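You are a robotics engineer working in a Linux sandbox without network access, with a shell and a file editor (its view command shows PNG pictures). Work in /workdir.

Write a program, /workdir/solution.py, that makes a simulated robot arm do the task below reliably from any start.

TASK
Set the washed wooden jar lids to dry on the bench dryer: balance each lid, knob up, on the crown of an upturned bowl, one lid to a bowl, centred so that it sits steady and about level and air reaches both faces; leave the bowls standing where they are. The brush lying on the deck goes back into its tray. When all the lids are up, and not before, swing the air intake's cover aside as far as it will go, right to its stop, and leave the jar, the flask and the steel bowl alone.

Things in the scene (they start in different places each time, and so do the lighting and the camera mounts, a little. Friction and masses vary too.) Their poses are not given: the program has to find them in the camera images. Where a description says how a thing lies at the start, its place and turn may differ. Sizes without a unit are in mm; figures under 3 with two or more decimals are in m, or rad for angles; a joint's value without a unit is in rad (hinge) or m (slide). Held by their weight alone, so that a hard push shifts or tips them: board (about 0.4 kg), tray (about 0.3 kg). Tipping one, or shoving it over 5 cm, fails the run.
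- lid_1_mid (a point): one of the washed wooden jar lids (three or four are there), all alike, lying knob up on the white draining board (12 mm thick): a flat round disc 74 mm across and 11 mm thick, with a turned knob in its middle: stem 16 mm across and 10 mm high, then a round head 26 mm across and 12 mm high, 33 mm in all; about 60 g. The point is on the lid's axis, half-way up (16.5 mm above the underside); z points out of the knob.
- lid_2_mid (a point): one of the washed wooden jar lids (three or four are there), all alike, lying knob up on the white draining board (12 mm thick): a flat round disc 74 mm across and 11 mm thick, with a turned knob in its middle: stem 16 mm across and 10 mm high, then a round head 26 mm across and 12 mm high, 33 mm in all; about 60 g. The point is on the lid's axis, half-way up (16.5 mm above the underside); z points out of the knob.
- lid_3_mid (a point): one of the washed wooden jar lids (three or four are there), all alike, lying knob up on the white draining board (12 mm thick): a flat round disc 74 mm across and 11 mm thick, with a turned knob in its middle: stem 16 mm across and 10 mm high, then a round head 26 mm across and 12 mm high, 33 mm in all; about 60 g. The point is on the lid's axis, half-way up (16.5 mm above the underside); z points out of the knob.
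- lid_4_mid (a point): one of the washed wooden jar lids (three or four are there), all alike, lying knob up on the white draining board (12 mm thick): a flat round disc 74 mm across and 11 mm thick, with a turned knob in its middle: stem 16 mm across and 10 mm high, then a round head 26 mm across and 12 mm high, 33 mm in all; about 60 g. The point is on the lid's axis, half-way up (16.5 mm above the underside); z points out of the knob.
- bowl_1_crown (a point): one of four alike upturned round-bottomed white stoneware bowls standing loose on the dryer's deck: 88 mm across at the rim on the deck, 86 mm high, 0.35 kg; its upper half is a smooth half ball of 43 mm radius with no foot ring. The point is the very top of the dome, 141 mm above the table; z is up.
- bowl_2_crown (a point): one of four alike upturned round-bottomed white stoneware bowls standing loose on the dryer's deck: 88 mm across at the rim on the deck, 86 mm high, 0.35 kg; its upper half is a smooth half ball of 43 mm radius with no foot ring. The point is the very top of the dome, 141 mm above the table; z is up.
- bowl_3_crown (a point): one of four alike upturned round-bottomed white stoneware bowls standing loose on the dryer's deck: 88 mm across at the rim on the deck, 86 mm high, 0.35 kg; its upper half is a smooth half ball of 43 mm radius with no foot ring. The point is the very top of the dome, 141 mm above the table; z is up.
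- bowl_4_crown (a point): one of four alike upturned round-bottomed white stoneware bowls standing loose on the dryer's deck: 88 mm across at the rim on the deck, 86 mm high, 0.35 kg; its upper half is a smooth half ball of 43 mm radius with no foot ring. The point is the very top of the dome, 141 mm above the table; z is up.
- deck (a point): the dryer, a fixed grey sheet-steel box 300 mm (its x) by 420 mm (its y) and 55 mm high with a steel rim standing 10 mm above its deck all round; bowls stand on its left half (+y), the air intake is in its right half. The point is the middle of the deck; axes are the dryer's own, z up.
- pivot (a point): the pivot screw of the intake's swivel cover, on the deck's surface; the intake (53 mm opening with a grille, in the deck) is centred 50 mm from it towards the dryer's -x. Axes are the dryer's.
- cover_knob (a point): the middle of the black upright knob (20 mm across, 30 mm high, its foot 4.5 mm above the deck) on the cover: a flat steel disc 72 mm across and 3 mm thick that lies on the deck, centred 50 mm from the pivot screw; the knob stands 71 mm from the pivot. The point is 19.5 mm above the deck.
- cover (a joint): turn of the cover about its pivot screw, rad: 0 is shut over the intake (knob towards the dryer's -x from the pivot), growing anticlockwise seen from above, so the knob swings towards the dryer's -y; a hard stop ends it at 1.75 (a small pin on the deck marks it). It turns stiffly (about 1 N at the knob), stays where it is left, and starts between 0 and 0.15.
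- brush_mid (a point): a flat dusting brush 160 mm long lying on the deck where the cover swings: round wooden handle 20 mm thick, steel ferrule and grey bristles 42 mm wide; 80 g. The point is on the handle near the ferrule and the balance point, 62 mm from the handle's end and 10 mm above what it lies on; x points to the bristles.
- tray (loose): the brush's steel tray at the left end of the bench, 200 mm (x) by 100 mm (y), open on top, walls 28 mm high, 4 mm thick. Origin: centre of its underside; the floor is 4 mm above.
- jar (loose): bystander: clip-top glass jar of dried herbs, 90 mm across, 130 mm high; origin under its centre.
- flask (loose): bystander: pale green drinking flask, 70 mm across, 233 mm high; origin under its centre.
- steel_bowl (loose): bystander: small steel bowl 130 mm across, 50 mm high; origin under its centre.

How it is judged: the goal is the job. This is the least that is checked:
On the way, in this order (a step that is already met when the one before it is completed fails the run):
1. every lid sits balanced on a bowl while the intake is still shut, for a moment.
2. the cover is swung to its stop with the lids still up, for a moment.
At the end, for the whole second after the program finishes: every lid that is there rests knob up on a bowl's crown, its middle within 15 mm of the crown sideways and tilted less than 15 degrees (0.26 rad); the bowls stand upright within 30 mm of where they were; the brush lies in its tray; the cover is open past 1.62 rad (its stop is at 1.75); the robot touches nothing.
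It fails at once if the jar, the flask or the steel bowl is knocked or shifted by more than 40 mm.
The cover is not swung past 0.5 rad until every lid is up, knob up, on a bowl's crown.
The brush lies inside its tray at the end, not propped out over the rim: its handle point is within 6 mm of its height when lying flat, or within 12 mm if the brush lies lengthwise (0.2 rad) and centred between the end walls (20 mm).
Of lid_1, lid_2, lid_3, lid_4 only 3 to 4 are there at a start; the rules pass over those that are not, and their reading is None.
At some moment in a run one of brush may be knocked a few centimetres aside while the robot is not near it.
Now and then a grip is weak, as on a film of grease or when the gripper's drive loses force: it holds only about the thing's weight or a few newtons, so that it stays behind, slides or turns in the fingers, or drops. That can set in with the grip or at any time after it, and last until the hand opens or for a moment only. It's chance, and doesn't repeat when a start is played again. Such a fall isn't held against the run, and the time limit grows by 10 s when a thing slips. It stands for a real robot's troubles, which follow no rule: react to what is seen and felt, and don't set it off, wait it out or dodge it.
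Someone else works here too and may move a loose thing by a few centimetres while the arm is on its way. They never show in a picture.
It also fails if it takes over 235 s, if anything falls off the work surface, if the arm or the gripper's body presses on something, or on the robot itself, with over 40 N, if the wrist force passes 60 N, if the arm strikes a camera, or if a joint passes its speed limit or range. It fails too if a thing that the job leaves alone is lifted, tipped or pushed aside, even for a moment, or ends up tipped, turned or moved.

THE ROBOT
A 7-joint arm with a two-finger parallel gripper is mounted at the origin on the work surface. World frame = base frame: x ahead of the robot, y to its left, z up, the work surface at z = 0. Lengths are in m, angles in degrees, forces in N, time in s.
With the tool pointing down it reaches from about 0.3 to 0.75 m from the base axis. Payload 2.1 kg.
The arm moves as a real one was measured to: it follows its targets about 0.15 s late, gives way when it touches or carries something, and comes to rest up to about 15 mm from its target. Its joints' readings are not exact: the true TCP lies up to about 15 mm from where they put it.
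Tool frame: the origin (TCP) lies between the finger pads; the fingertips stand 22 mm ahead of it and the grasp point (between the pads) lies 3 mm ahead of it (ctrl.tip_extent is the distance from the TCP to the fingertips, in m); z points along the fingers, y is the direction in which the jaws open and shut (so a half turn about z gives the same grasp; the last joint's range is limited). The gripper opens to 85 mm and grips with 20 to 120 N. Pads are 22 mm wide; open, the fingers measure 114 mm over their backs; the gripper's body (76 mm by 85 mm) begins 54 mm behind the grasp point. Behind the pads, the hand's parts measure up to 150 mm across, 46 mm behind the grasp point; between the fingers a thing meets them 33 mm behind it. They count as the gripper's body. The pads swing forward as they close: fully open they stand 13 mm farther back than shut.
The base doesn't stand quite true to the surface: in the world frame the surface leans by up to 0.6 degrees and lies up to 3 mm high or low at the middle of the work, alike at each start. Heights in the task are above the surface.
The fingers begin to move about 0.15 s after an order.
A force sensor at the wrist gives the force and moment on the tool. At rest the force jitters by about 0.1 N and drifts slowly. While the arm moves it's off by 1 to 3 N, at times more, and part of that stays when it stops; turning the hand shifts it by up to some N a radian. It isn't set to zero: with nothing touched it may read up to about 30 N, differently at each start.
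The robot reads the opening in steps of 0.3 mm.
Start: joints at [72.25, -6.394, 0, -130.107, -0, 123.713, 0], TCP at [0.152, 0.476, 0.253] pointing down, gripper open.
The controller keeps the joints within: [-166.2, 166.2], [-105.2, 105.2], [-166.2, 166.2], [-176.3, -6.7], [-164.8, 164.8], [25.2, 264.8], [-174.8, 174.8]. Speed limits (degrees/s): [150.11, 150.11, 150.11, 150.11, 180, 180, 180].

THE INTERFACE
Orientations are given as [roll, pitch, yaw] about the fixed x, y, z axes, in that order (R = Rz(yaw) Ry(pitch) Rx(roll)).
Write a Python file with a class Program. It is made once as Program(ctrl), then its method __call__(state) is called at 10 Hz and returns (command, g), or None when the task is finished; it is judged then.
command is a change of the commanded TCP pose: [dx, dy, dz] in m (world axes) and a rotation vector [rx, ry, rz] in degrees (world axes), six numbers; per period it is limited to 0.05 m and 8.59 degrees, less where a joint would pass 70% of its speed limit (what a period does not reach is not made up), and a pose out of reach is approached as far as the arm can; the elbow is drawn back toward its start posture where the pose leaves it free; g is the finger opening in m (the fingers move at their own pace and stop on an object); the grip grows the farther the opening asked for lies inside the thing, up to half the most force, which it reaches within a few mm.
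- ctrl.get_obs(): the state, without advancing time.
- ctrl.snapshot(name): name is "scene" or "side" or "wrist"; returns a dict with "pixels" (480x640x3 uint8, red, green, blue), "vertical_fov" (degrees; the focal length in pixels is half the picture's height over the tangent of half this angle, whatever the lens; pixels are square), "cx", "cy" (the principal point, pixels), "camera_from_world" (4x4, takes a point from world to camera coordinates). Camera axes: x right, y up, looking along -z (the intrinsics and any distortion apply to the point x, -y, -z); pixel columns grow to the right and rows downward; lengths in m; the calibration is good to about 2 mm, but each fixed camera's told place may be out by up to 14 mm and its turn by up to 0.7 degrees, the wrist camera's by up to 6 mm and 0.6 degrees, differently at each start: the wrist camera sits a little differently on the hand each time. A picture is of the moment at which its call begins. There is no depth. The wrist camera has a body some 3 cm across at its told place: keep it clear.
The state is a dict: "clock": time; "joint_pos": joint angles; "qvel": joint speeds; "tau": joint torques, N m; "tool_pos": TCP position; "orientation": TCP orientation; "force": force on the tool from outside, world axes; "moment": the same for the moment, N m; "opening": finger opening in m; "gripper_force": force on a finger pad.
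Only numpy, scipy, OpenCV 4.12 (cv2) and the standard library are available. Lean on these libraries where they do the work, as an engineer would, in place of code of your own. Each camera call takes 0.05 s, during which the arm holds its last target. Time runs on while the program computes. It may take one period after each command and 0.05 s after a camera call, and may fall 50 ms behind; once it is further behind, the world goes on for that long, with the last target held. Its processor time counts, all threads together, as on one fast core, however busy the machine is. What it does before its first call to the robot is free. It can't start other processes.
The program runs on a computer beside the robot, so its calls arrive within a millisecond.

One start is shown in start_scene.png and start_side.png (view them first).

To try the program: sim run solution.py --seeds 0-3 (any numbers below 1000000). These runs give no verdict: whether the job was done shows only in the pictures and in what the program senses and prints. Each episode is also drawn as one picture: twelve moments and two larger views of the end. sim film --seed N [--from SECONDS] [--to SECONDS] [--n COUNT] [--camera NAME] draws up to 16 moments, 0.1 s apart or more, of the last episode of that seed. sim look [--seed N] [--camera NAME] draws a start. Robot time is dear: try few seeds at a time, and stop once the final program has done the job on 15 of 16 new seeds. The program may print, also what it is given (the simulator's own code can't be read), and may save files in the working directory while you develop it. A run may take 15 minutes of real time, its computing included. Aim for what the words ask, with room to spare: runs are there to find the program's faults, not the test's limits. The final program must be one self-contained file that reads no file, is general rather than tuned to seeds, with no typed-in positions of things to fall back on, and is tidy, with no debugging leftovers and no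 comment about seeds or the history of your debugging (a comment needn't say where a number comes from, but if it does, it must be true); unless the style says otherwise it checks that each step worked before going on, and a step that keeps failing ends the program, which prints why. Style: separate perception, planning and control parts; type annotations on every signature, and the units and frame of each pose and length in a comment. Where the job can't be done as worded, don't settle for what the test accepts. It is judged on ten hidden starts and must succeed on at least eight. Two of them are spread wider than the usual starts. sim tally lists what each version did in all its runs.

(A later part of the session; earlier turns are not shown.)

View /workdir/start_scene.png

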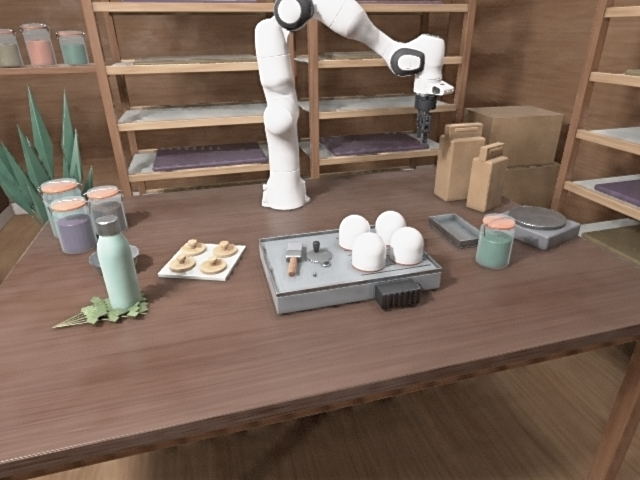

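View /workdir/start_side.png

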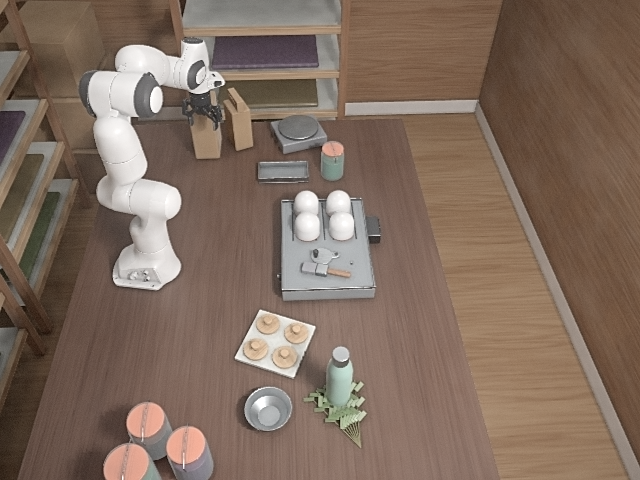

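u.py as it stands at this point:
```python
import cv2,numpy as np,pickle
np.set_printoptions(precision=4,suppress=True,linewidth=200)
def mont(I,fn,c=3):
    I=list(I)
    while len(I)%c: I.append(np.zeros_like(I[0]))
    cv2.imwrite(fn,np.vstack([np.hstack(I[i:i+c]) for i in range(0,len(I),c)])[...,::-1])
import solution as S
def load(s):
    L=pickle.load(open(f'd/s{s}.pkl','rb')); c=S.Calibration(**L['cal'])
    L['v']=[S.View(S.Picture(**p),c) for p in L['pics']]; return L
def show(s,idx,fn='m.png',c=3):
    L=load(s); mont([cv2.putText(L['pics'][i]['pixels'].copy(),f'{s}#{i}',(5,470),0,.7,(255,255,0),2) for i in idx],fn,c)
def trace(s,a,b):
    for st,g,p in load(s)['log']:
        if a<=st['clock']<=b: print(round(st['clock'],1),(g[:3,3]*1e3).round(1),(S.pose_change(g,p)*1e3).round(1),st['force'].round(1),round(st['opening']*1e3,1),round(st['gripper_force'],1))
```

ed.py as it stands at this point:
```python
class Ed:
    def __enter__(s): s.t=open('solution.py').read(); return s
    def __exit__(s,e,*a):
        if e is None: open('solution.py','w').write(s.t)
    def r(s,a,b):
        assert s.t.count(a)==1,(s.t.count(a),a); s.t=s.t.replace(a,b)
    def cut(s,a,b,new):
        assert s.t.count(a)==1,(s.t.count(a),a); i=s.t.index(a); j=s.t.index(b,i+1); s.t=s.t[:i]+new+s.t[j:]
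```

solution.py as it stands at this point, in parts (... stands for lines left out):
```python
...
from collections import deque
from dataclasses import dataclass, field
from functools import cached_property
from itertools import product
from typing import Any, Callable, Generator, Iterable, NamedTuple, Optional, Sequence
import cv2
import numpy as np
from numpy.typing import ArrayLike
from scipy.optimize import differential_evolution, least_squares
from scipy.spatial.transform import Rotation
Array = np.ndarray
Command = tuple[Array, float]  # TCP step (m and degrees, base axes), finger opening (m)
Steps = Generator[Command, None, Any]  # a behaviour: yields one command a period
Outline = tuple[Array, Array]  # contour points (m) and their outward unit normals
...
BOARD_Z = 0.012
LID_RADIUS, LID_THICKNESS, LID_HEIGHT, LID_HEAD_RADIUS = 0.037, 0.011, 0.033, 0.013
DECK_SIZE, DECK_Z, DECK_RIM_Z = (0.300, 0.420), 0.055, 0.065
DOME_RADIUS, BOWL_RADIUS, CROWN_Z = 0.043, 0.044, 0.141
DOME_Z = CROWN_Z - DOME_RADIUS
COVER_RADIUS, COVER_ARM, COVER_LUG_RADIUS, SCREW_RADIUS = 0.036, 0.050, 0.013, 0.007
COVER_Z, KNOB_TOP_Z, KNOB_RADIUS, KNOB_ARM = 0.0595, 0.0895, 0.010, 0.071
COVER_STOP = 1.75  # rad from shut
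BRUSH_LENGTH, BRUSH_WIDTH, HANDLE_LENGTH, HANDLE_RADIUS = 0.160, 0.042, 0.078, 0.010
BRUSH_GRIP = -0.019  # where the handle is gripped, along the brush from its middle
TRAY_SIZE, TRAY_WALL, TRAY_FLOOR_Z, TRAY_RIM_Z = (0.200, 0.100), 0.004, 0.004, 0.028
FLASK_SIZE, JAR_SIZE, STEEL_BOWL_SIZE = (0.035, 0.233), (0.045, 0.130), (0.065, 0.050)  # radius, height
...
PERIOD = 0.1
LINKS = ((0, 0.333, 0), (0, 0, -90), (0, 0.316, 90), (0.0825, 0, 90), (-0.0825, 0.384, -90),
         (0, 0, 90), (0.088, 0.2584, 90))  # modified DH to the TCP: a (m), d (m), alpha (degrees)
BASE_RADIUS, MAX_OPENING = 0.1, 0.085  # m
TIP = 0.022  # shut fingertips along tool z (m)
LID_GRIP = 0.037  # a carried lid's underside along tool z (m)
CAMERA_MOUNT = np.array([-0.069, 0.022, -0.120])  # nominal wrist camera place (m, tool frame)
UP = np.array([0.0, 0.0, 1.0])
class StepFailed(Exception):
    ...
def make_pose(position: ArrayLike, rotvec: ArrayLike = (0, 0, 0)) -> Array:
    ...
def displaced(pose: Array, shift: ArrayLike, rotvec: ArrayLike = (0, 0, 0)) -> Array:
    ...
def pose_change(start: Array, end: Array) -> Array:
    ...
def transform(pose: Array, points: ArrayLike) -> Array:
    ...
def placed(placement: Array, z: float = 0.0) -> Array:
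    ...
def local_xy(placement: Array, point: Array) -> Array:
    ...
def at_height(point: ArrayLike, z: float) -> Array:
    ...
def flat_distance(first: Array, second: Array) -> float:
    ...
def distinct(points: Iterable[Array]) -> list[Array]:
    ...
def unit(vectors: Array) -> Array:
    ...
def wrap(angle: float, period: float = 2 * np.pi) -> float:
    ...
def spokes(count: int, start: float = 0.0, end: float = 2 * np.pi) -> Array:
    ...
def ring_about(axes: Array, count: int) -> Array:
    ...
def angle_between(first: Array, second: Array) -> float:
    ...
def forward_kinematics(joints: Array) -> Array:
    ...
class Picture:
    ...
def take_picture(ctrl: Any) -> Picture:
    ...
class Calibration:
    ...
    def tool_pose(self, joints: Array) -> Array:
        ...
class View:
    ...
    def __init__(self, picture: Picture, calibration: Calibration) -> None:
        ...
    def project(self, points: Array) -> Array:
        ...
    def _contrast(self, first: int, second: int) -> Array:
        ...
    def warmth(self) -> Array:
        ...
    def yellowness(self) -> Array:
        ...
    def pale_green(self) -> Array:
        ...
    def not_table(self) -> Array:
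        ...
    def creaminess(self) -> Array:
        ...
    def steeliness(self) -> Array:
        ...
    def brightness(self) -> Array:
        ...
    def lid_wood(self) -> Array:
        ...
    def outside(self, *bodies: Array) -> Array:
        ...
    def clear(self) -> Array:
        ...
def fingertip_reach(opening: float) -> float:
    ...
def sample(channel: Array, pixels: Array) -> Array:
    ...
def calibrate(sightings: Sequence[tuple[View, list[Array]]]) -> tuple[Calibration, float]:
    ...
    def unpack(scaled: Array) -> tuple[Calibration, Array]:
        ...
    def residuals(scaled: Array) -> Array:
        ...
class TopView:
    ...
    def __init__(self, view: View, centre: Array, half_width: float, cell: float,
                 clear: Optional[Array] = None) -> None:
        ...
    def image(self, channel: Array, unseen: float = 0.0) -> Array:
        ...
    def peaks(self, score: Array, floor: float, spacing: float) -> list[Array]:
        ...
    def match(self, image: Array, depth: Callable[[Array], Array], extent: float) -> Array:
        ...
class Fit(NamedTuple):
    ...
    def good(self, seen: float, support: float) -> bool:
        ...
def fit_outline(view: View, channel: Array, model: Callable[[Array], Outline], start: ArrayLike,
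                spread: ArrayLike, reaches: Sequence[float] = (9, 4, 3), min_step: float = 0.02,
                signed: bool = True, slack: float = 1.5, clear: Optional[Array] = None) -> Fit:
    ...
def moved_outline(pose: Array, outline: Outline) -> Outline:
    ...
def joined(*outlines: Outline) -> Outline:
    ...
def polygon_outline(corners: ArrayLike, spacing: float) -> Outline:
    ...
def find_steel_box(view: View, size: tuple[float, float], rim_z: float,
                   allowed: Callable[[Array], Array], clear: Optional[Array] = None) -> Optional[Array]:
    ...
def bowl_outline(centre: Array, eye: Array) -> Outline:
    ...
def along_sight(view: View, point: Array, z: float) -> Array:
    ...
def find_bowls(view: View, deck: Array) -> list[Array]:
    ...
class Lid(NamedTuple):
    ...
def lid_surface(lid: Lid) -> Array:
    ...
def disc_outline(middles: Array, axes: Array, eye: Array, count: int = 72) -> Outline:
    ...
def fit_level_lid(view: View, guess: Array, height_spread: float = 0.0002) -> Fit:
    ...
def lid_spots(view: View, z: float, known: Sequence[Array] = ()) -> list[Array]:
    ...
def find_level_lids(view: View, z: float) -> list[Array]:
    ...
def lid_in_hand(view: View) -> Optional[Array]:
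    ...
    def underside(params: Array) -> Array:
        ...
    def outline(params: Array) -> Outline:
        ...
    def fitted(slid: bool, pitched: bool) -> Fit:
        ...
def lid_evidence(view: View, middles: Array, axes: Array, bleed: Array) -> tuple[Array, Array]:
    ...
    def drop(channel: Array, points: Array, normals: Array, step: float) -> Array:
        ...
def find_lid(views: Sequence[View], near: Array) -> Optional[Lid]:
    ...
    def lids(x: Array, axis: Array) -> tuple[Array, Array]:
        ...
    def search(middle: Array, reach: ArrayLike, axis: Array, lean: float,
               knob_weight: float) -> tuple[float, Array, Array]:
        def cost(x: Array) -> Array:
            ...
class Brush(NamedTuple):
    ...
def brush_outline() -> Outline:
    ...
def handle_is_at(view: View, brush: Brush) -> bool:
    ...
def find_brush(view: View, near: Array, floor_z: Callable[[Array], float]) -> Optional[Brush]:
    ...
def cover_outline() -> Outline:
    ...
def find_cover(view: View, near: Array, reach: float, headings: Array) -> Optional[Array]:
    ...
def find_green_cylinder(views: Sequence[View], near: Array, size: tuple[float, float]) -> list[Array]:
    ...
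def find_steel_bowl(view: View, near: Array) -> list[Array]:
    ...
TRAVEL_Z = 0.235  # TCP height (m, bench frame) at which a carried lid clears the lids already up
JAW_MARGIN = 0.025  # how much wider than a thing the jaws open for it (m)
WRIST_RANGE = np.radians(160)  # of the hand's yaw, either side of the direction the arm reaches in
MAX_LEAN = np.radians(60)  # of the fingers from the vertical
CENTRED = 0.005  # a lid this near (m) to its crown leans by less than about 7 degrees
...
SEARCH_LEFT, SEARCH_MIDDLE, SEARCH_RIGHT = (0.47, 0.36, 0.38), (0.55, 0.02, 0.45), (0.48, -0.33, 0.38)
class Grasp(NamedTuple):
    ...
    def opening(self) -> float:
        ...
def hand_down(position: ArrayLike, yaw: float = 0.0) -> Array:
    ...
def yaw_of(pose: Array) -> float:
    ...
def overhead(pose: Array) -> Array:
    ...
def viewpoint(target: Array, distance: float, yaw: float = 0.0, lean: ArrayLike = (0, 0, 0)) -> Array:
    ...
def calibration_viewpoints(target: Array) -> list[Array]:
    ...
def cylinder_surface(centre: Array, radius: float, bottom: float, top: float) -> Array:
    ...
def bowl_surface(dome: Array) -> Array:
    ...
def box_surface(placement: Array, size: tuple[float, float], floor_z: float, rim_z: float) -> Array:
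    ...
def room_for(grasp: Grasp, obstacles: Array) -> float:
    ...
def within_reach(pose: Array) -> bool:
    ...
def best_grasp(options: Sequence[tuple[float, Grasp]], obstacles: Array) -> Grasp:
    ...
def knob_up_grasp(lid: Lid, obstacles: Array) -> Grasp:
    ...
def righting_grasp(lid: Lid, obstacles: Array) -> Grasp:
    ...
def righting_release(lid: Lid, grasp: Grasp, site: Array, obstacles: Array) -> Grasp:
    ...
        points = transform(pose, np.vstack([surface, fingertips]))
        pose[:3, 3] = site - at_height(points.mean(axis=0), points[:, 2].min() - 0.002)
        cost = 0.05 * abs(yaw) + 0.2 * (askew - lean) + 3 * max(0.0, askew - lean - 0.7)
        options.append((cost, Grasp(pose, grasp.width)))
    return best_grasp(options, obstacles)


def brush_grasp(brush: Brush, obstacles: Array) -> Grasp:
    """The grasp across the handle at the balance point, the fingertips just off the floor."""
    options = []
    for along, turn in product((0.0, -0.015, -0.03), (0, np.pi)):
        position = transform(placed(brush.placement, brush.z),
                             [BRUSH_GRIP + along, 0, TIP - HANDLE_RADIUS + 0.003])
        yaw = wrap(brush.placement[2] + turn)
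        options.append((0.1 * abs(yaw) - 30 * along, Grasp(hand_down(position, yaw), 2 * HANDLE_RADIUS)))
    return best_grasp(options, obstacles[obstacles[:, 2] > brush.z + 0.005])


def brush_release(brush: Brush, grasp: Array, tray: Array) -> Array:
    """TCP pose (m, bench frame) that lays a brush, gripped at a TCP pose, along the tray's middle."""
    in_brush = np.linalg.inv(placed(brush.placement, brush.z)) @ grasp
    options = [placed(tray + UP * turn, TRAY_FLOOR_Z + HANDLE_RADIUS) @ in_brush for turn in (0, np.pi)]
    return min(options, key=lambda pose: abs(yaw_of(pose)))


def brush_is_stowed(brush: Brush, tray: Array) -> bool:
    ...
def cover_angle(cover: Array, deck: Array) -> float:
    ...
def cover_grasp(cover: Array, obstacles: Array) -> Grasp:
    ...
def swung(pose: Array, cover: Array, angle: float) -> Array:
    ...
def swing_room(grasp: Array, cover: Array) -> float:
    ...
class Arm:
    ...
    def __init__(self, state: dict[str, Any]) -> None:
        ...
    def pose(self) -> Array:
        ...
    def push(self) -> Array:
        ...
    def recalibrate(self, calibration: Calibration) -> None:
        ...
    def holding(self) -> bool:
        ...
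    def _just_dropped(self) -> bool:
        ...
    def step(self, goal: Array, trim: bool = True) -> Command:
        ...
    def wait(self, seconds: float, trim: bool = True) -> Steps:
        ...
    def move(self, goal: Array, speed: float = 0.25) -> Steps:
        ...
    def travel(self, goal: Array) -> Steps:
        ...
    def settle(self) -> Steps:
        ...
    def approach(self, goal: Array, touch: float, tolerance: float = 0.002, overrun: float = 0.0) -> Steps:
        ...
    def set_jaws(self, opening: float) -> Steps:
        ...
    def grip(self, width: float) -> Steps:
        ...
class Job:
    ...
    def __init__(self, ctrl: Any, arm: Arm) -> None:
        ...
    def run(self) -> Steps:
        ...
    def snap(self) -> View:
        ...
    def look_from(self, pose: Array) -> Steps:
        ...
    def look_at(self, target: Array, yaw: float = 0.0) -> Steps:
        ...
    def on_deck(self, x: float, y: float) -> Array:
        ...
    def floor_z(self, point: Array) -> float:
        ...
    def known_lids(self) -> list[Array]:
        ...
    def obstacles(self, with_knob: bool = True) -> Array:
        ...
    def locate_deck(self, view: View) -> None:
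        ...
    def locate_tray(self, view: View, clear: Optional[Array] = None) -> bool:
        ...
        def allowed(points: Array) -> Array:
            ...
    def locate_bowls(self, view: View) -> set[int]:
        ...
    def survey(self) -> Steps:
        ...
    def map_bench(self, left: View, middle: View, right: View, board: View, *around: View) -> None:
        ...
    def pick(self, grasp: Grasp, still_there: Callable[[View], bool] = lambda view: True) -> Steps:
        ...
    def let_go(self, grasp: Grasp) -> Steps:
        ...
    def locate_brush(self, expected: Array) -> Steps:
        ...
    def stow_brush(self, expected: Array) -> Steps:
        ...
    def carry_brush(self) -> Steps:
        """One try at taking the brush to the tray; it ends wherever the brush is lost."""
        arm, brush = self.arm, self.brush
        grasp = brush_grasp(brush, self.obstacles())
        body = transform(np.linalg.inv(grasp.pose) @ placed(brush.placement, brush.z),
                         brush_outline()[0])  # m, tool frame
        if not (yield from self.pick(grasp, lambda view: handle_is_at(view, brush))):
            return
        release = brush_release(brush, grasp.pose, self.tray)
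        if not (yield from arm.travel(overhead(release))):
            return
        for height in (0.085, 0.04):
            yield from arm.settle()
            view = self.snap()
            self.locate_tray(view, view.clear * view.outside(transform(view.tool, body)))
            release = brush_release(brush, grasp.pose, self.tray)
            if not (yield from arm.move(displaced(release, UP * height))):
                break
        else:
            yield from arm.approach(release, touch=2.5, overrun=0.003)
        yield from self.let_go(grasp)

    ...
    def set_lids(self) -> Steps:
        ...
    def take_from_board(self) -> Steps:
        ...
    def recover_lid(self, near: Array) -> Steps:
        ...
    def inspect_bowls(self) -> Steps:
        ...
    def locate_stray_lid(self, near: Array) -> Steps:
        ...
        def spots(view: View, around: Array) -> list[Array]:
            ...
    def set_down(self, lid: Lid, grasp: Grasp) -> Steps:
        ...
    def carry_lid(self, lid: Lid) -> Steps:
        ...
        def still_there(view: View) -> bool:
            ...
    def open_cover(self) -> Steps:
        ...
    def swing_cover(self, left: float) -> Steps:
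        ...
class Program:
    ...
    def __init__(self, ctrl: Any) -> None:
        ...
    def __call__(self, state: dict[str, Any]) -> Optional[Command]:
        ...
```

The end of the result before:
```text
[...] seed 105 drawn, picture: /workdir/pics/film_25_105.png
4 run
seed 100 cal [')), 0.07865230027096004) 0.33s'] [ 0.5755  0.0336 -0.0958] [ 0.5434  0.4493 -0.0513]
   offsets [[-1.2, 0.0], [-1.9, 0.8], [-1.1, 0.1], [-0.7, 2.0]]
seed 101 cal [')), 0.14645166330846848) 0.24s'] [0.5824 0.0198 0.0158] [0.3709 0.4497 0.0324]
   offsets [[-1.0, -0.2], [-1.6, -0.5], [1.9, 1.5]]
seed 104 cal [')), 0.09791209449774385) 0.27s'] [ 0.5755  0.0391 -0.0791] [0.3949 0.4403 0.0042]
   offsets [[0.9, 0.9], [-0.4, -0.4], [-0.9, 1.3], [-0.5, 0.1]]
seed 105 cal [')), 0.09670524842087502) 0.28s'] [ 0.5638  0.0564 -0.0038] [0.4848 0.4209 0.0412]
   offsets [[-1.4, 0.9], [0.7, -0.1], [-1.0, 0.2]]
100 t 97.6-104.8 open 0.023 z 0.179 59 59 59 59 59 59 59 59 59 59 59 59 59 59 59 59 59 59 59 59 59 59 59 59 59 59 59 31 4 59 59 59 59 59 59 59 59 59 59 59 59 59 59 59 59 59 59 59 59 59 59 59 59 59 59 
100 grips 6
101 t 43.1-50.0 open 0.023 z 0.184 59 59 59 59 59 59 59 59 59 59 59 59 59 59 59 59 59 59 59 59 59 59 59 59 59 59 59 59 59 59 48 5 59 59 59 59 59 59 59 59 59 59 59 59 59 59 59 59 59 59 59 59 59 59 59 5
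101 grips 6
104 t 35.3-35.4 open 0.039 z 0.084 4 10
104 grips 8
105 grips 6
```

```bash
cd /workdir; sed -n 29,62p d/s104.txt | cut -c1-170; cat > pk.py <<'E'
from u import *
import sys
for s in sys.argv[1:]:
    L=load(s);F=np.array([x[0]['force'] for x in L['log']]);from scipy.ndimage import median_filter
    D=F-median_filter(F,(61,1));n=np.linalg.norm(D,axis=1);o=[]
    while n.max()>7:
        i=n.argmax();o.append((round(L['log'][i][0]['clock'],1),D[i].round().tolist(),round(L['log'][i][2][2,3].item(),3)));n[max(0,i-20):i+20]=0
    Q=np.array([x[0]['joint_pos'] for x in L['log']]);print(s,o,Q.min(0).round(),Q.max(0).round())
E
python3 pk.py 100 101 102 103 104 105; python3 -c "
from u import *
trace(104,34.8,37);show(104,[9,10,11,12,13,14])"
```

View /workdir/m.png

```text
18.4 #9 locate_brush -> None | at [ 0.6118 -0.045   0.2802] err [-0.2 -1.4  0.2 -7.6 -1.9  5.3] open 0.0854
21.3 #10 handle_is_at False 0.00s
21.3 #10 pick -> False | at [ 0.4896 -0.0528  0.1548] err [  0.5  -0.1   0.2  -2.4  25.1 -12.3] open 0.0451
21.3 #10 carry_brush -> None | at [ 0.4896 -0.0528  0.1548] err [  0.5  -0.1   0.2  -2.4  25.1 -12.3] open 0.0451
24.1 #11 find_brush Brush(placement=([ 0.4847, -0.0639,  5.0836]), z=(0.06668215143605394)) 0.04s
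24.1 #11 locate_brush -> None | at [ 0.5344 -0.0301  0.2797] err [ -0.1   0.7  -0.3   3.6 -19.5  -7.5] open 0.0451
27.1 #12 handle_is_at False 0.00s
27.1 #12 pick -> False | at [ 0.478  -0.0456  0.114 ] err [ 0.2  0.6  0.3  5.9 19.7 12.2] open 0.0451
27.1 #12 carry_brush -> None | at [ 0.478  -0.0456  0.114 ] err [ 0.2  0.6  0.3  5.9 19.7 12.2] open 0.0451
30.0 #13 find_brush Brush(placement=([ 0.4426, -0.0413,  4.5841]), z=(0.06814203338967147)) 0.04s
30.0 #13 locate_brush -> None | at [ 0.5229 -0.0226  0.2796] err [  0.1   1.   -0.4   2.3 -21.  -27.2] open 0.0451
33.4 #14 handle_is_at True 0.00s
35.2 #14 approach -> 0.0 | at [ 0.4447 -0.0224  0.0842] err [-0.4  0.1  1.   0.6 -0.4  0.5] open 0.0451
35.7 #14 grip -> True | at [ 0.4466 -0.0223  0.0857] err [ 1.5  0.2  2.6  0.9 -2.   1. ] open 0.0159
35.7 #14 pick -> True | at [ 0.4466 -0.0223  0.0857] err [ 1.5  0.2  2.6  0.9 -2.   1. ] open 0.0159
39.1 #15 find_steel_box [0.395  0.4403 0.0027] 0.10s
40.6 #16 find_steel_box [0.395  0.4403 0.0033] 0.10s
43.2 #16 approach -> 0.004987921521775435 | at [0.415  0.4415 0.034 ] err [ 1.   1.2 -0.   0.5 -0.7  1.6] open 0.0159
44.3 #16 let_go -> None | at [0.4215 0.4484 0.054 ] err [  7.5   8.   -8.   23.6 -20.8   0.5] open 0.0451
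44.3 #16 carry_brush -> None | at [0.4215 0.4484 0.054 ] err [  7.5   8.   -8.   23.6 -20.8   0.5] open 0.0451
46.6 #17 find_steel_box [0.3951 0.4404 0.0025] 0.09s
46.6 #17 find_brush Brush(placement=([0.3963, 0.4409, 3.1754]), z=(0.013610058912185252)) 0.02s
46.6 #17 locate_brush -> None | at [0.4624 0.4698 0.2787] err [-0.3 -0.6 -1.3 -4.4  1.1 -1.7] open 0.0451
46.6 #17 stow_brush -> None | at [0.4624 0.4698 0.2787] err [-0.3 -0.6 -1.3 -4.4  1.1 -1.7] open 0.0451
50.2 #18 find_level_lids [([ 0.3541, -0.3604,  0.012 ]), ([ 0.4548, -0.2853,  0.012 ]), ([ 0.3634, -0.2729,  0.012 ]), ([ 0.4452, -0.3737,  0.012 ])] 0.02s
52.4 #19 fit_level_lid Fit(params=([ 0.4561, -0.2857,  0.0119]), seen=0.8055555555555556, support=0.6551724137931034) 0.00s d=[ 1.3 -0.4 -0.1]
54.2 #19 approach -> 0.0 | at [ 0.4546 -0.2856  0.0497] err [-0.2 -0.3  0.7  1.7  1.2 13.5] open 0.0508
54.8 #19 grip -> True | at [ 0.4557 -0.2863  0.0486] err [ 0.9 -1.  -0.4  1.4  0.4 14.2] open 0.0234
54.8 #19 pick -> True | at [ 0.4557 -0.2863  0.0486] err [ 0.9 -1.  -0.4  1.4  0.4 14.2] open 0.0234
58.6 #20 lid_in_hand [[ 1.     -0.     -0.0001  0.0012] [ 0.      1.     -0.     -0.001 ] [ 0.0001  0.      1.      0.037 ] [ 0.      0.      0.      1.    ]] 0.01s
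58.6 #20 find_bowls [([0.6485, 0.1899, 0.098 ]), ([0.6495, 0.0666, 0.098 ])] 0.02s
62.7 #20 approach -> -0.0015399654643170335 | at [0.648  0.1892 0.1765] err [ 0.7  0.2 -0.1  0.1 -0.5  0.1] open 0.0234
63.8 #20 let_go -> None | at [0.656  0.1915 0.1965] err [  8.7   2.6  -8.    6.4 -21.8   0.5] open 0.0508
63.8 #20 carry_lid -> None | at [0.656  0.1915 0.1965] err [  8.7   2.6  -8.    6.4 -21.8   0.5] open 0.0508
100 [(119.0, [-7.0, 3.0, 8.0], 0.095)] [ -42.  -13.  -22. -138.  -17.   93. -147.] [ 72.  48.  22. -51.  20. 153.  57.]
101 [(108.0, [-9.0, -2.0, 4.0], 0.095)] [ -37.  -18.  -28. -136.  -17.   93. -162.] [ 72.  35.  22. -76.  19. 152.  56.]
102 [] [ -37.  -26.  -25. -143.  -17.   93. -156.] [ 72.  35.  23. -82.  18. 152.  57.]
103 [(99.2, [-7.0, 3.0, 7.0], 0.095)] [ -31.  -26.  -20. -143.  -17.   93. -150.] [ 72.  42.  19. -71.  18. 148.  55.]
104 [(35.4, [-17.0, 1.0, 20.0], 0.084), (138.8, [-11.0, -3.0, 5.0], 0.095)] [ -42.  -16.  -30. -148.  -17.   93. -160.] [ 72.  37.  27. -71.  19. 157.  64.]
105 [(109.3, [-9.0, -2.0, 3.0], 0.095)] [ -37.  -18.  -24. -136.  -17.   93. -160.] [ 72.  34.  18. -78.  19. 149.  61.]
34.8 [445.1 -22.5  85.3] [-1.2  0.2  2.8  0.8 -2.3 -2.3] [ 0.8 -3.7  4.3] 45.1 0.0
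34.9 [445.1 -22.5  84.4] [-1.2  0.2  2.8  0.8 -1.9 -1.1] [ 1.1 -3.8  4.3] 45.1 0.0
35.0 [445.1 -22.5  83.5] [-1.1  0.1  2.7  0.7 -1.4 -0.2] [ 0.8 -3.6  4.5] 45.1 0.0
35.1 [445.1 -22.5  83.1] [-0.8  0.1  2.1  0.7 -0.9  0.3] [ 1.  -3.6  4.7] 45.1 0.0
35.2 [445.1 -22.5  83.1] [-0.4  0.1  1.   0.6 -0.4  0.5] [ 0.7 -3.6  4.2] 45.1 0.0
35.3 [445.1 -22.5  83.1] [ 0.1  0.1  0.2  0.6 -0.   0.6] [-3.  -3.3 12.1] 45.1 4.1
35.4 [445.1 -22.5  83.1] [-1.6  0.4  0.8  1.2  6.8  0.9] [-16.1  -3.2  24.5] 39.3 10.1
35.5 [445.1 -22.5  83.1] [-0.   0.5  2.5  1.1  1.7  1.3] [ 1.6 -3.8  4.5] 24.1 0.0
35.6 [445.1 -22.5  83.1] [ 1.4  0.3  2.7  0.8 -2.   1.1] [ 1.6 -3.5  4.1] 15.9 58.6
35.7 [445.1 -22.5  86.7] [ 1.5  0.2 -1.   0.9 -2.   1. ] [ 0.1 -3.6  8. ] 15.9 59.0
35.8 [445.1 -22.5  96.4] [  1.5   0.2 -10.7   0.9  -2.    1. ] [ 0.2 -3.6  8. ] 15.9 59.0
35.9 [445.1 -22.5 110.9] [  1.6   0.2 -25.1   1.   -2.2   0.9] [ 0.3 -3.4  5. ] 15.9 58.8
36.0 [445.1 -22.5 128.8] [  2.7   0.  -42.3   0.9  -4.3   0.7] [ 0.4 -3.6  2.3] 15.9 58.6
36.1 [445.1 -22.5 148.7] [  7.6  -0.2 -56.9   0.5 -16.6   0.6] [ 0.6 -4.2  2.2] 15.9 58.6
36.2 [445.1 -22.5 169.4] [ 12.5  -0.2 -64.8   1.  -25.5   0.7] [-0.1 -4.8  1.9] 15.9 58.6
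36.3 [445.1 -22.5 189.4] [ 15.4   0.2 -64.9   2.5 -28.5   1.1] [ 0.3 -3.9  2.8] 15.9 58.6
36.4 [445.1 -22.5 207.3] [ 16.3   0.7 -59.2   4.3 -30.6   1.6] [ 1.4 -3.7  3. ] 15.9 58.6
36.5 [445.1 -22.5 221.8] [ 15.4   1.1 -50.1   5.9 -32.4   2.1] [ 2.9 -3.7  3.5] 15.9 58.6
36.6 [445.1 -22.5 231.5] [ 13.8   1.4 -38.9   7.3 -33.9   2.3] [ 1.  -5.   4.4] 15.9 58.6
36.7 [445.1 -22.5 235. ] [ 12.2   1.5 -25.3   8.2 -34.9   2.3] [ 0.8 -3.   3.1] 15.9 58.6
36.8 [444.8 -18.8 235. ] [ 11.2  -2.2 -13.    8.6 -35.2  13.8] [ 1.1 -4.   3.7] 15.9 58.6
36.9 [444.1  -8.2 235. ] [ 10.8 -12.9  -6.3   8.3 -34.6  46.5] [ 1.7 -3.8  4.6] 15.9 58.6
```

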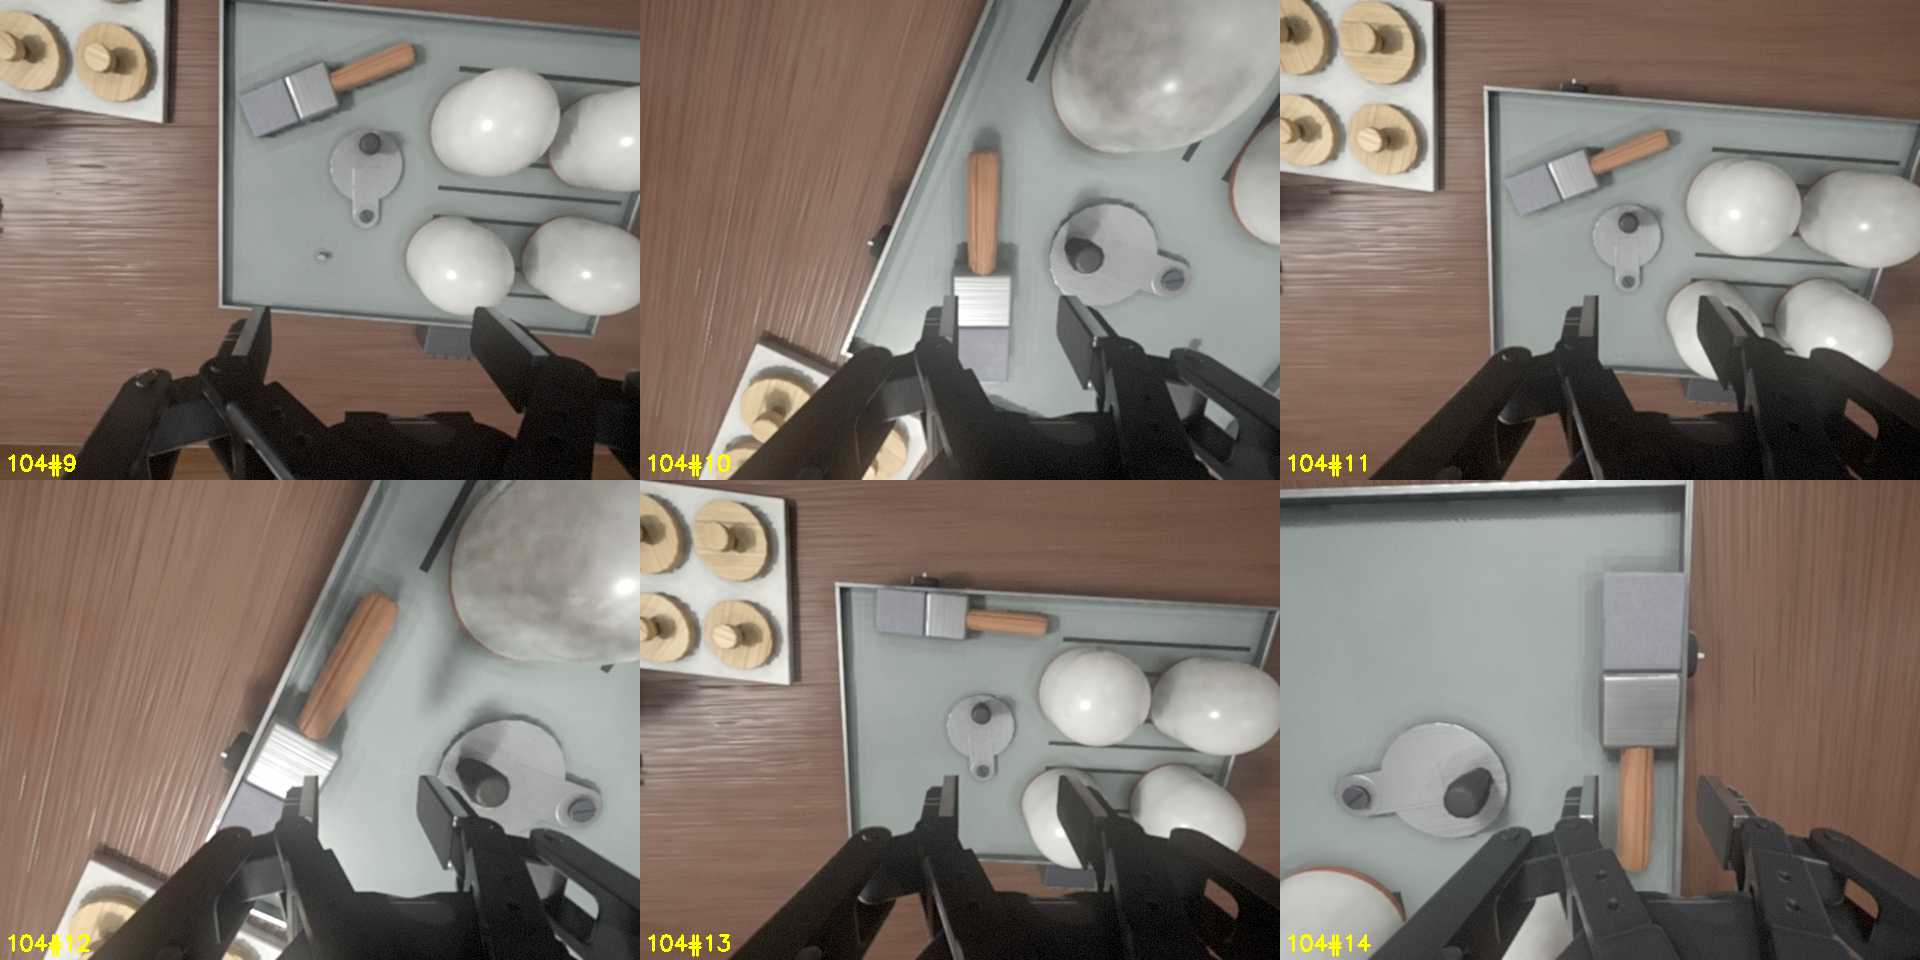

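```bash
cd /workdir; python3 - <<'E'
from ed import Ed
with Ed() as e:
    e.cut("def brush_grasp","def brush_release",'''def brush_grasp(brush: Brush, tip_z: float, obstacles: Array) -> Grasp:
    """The grasp across the handle near the balance point, fingertips at tip_z (m, bench frame)."""
    options = []
    for along, turn in product((0.0, -0.015, -0.03), (0, np.pi)):
        position = transform(placed(brush.placement, tip_z), [BRUSH_GRIP + along, 0, TIP])
        yaw = wrap(brush.placement[2] + turn)
        options.append((0.1 * abs(yaw) - 30 * along, Grasp(hand_down(position, yaw), 2 * HANDLE_RADIUS)))
    return best_grasp(options, obstacles[obstacles[:, 2] > brush.z + 0.005])


def drag_from_rim(brush: Brush, deck: Array) -> Array:
    """Shift (m, bench axes) that a brush on the deck needs for the fingers to fit inside the rim."""
    half, span = np.array(DECK_SIZE) / 2, HANDLE_RADIUS + JAW_MARGIN / 2 + 0.01
    fingers = np.array([local_xy(deck, transform(placed(brush.placement), [BRUSH_GRIP + x, y, 0]))
                        for x, y in product((-0.011, 0.011), (-span, span))])  # m, dryer frame
    excess = np.abs(fingers).max(axis=0) - (half - 0.005)
    if np.any(np.abs(fingers.mean(axis=0)) > half) or brush.z > DECK_RIM_Z + 0.008:
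        return np.zeros(3)
    return placed(deck)[:3, :2] @ np.where(excess > 0, -np.sign(fingers.mean(axis=0)) * (excess + 0.008), 0)


''')
    e.cut("        grasp = brush_grasp(brush, self.obstacles())","        release = brush_release",'''        drag = drag_from_rim(brush, self.deck)
        tip_z = DECK_RIM_Z if drag.any() else brush.z - HANDLE_RADIUS + 0.003
        grasp = brush_grasp(brush, tip_z, self.obstacles())
        if not (yield from self.pick(grasp, lambda view: handle_is_at(view, brush))):
            return
        if drag.any():  # a grip from above the rim is too shallow to carry with
            yield from arm.move(displaced(arm.goal, drag), 0.025)
            yield from self.let_go(grasp)
            return
        body = transform(np.linalg.inv(grasp.pose) @ placed(brush.placement, brush.z),
                         brush_outline()[0])  # m, tool frame
''')
E
cat > a7.py <<'E'
from u import *
fo=S.fit_outline
def f(*a,**k):
    r=fo(*a,**k);print('   ',np.array(a[3]),r.params,round(r.seen,2),round(r.support,2));return r
S.fit_outline=f
S.find_brush(load(104)['v'][9],np.array([.567,-.065,0]),lambda p:.055)
E
python3 a7.py; grep "#9" d/s104.txt
```

```text
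    [0.775  0.112  1.5708 0.065 ] [0.7794 0.1141 1.5285 0.0651] 0.21 0.7
    [0.733  0.0876 1.5708 0.125 ] [0.7355 0.0862 1.5027 0.1315] 0.2 0.63
    [0.775  0.03   4.7124 0.065 ] [0.7744 0.0297 4.6324 0.065 ] 0.47 0.35
    [0.733  0.0056 4.7124 0.125 ] [0.7337 0.0053 4.663  0.1264] 0.45 0.39
    [0.4546 0.0154 1.9296 0.065 ] [0.458  0.0146 1.8621 0.0644] 0.96 0.41
    [0.4673 0.0078 1.9296 0.125 ] [0.4642 0.0141 1.9039 0.106 ] 0.84 0.53
    [ 0.4834 -0.0614  5.0712  0.065 ] [ 0.4837 -0.0645  5.0471  0.0655] 1.0 0.48
    [ 0.4961 -0.069   5.0712  0.125 ] [ 0.4958 -0.0707  5.0822  0.1071] 1.0 0.58
    [0.775  0.116  1.5708 0.065 ] [0.7799 0.1142 1.5208 0.0651] 0.21 0.7
    [0.733  0.0909 1.5708 0.125 ] [0.7353 0.0883 1.5424 0.1291] 0.19 0.67
    [0.775  0.034  4.7124 0.065 ] [0.7754 0.042  4.629  0.0652] 0.46 0.47
    [0.733  0.0089 4.7124 0.125 ] [0.7352 0.0079 4.6647 0.1242] 0.44 0.42
    [0.455  0.0155 1.9196 0.065 ] [0.4574 0.0146 1.8785 0.0666] 0.94 0.32
    [0.4677 0.008  1.9196 0.125 ] [0.4654 0.014  1.9092 0.114 ] 0.82 0.5
    [ 0.483  -0.0615  5.0612  0.065 ] [ 0.4837 -0.0641  5.0441  0.0664] 1.0 0.44
    [ 0.4958 -0.0691  5.0612  0.125 ] [ 0.4959 -0.0705  5.079   0.1072] 1.0 0.58
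    [0.4546 0.0154 1.9296 0.065 ] [0.458  0.0146 1.8621 0.0644] 0.96 0.41
    [0.4673 0.0078 1.9296 0.125 ] [0.4642 0.0141 1.9039 0.106 ] 0.84 0.53
    [ 0.4834 -0.0614  5.0712  0.065 ] [ 0.4837 -0.0645  5.0471  0.0655] 1.0 0.48
    [ 0.4961 -0.069   5.0712  0.125 ] [ 0.4958 -0.0707  5.0822  0.1071] 1.0 0.58
    [0.4538 0.0151 1.9513 0.065 ] [0.4561 0.0139 1.9141 0.0643] 0.9 0.37
    [0.4665 0.0075 1.9513 0.125 ] [0.465  0.014  1.921  0.1149] 0.8 0.49
    [ 0.4842 -0.0611  5.0929  0.065 ] [ 0.4838 -0.0648  5.0517  0.0643] 1.0 0.49
    [ 0.497  -0.0686  5.0929  0.125 ] [ 0.4959 -0.0704  5.0807  0.1076] 1.0 0.54
18.4 #9 find_brush Brush(placement=([ 0.496 , -0.0704,  5.0794]), z=(0.10759556521586622)) 0.05s
18.4 #9 locate_brush -> None | at [ 0.6118 -0.045   0.2802] err [-0.2 -1.4  0.2 -7.6 -1.9  5.3] open 0.0854
```

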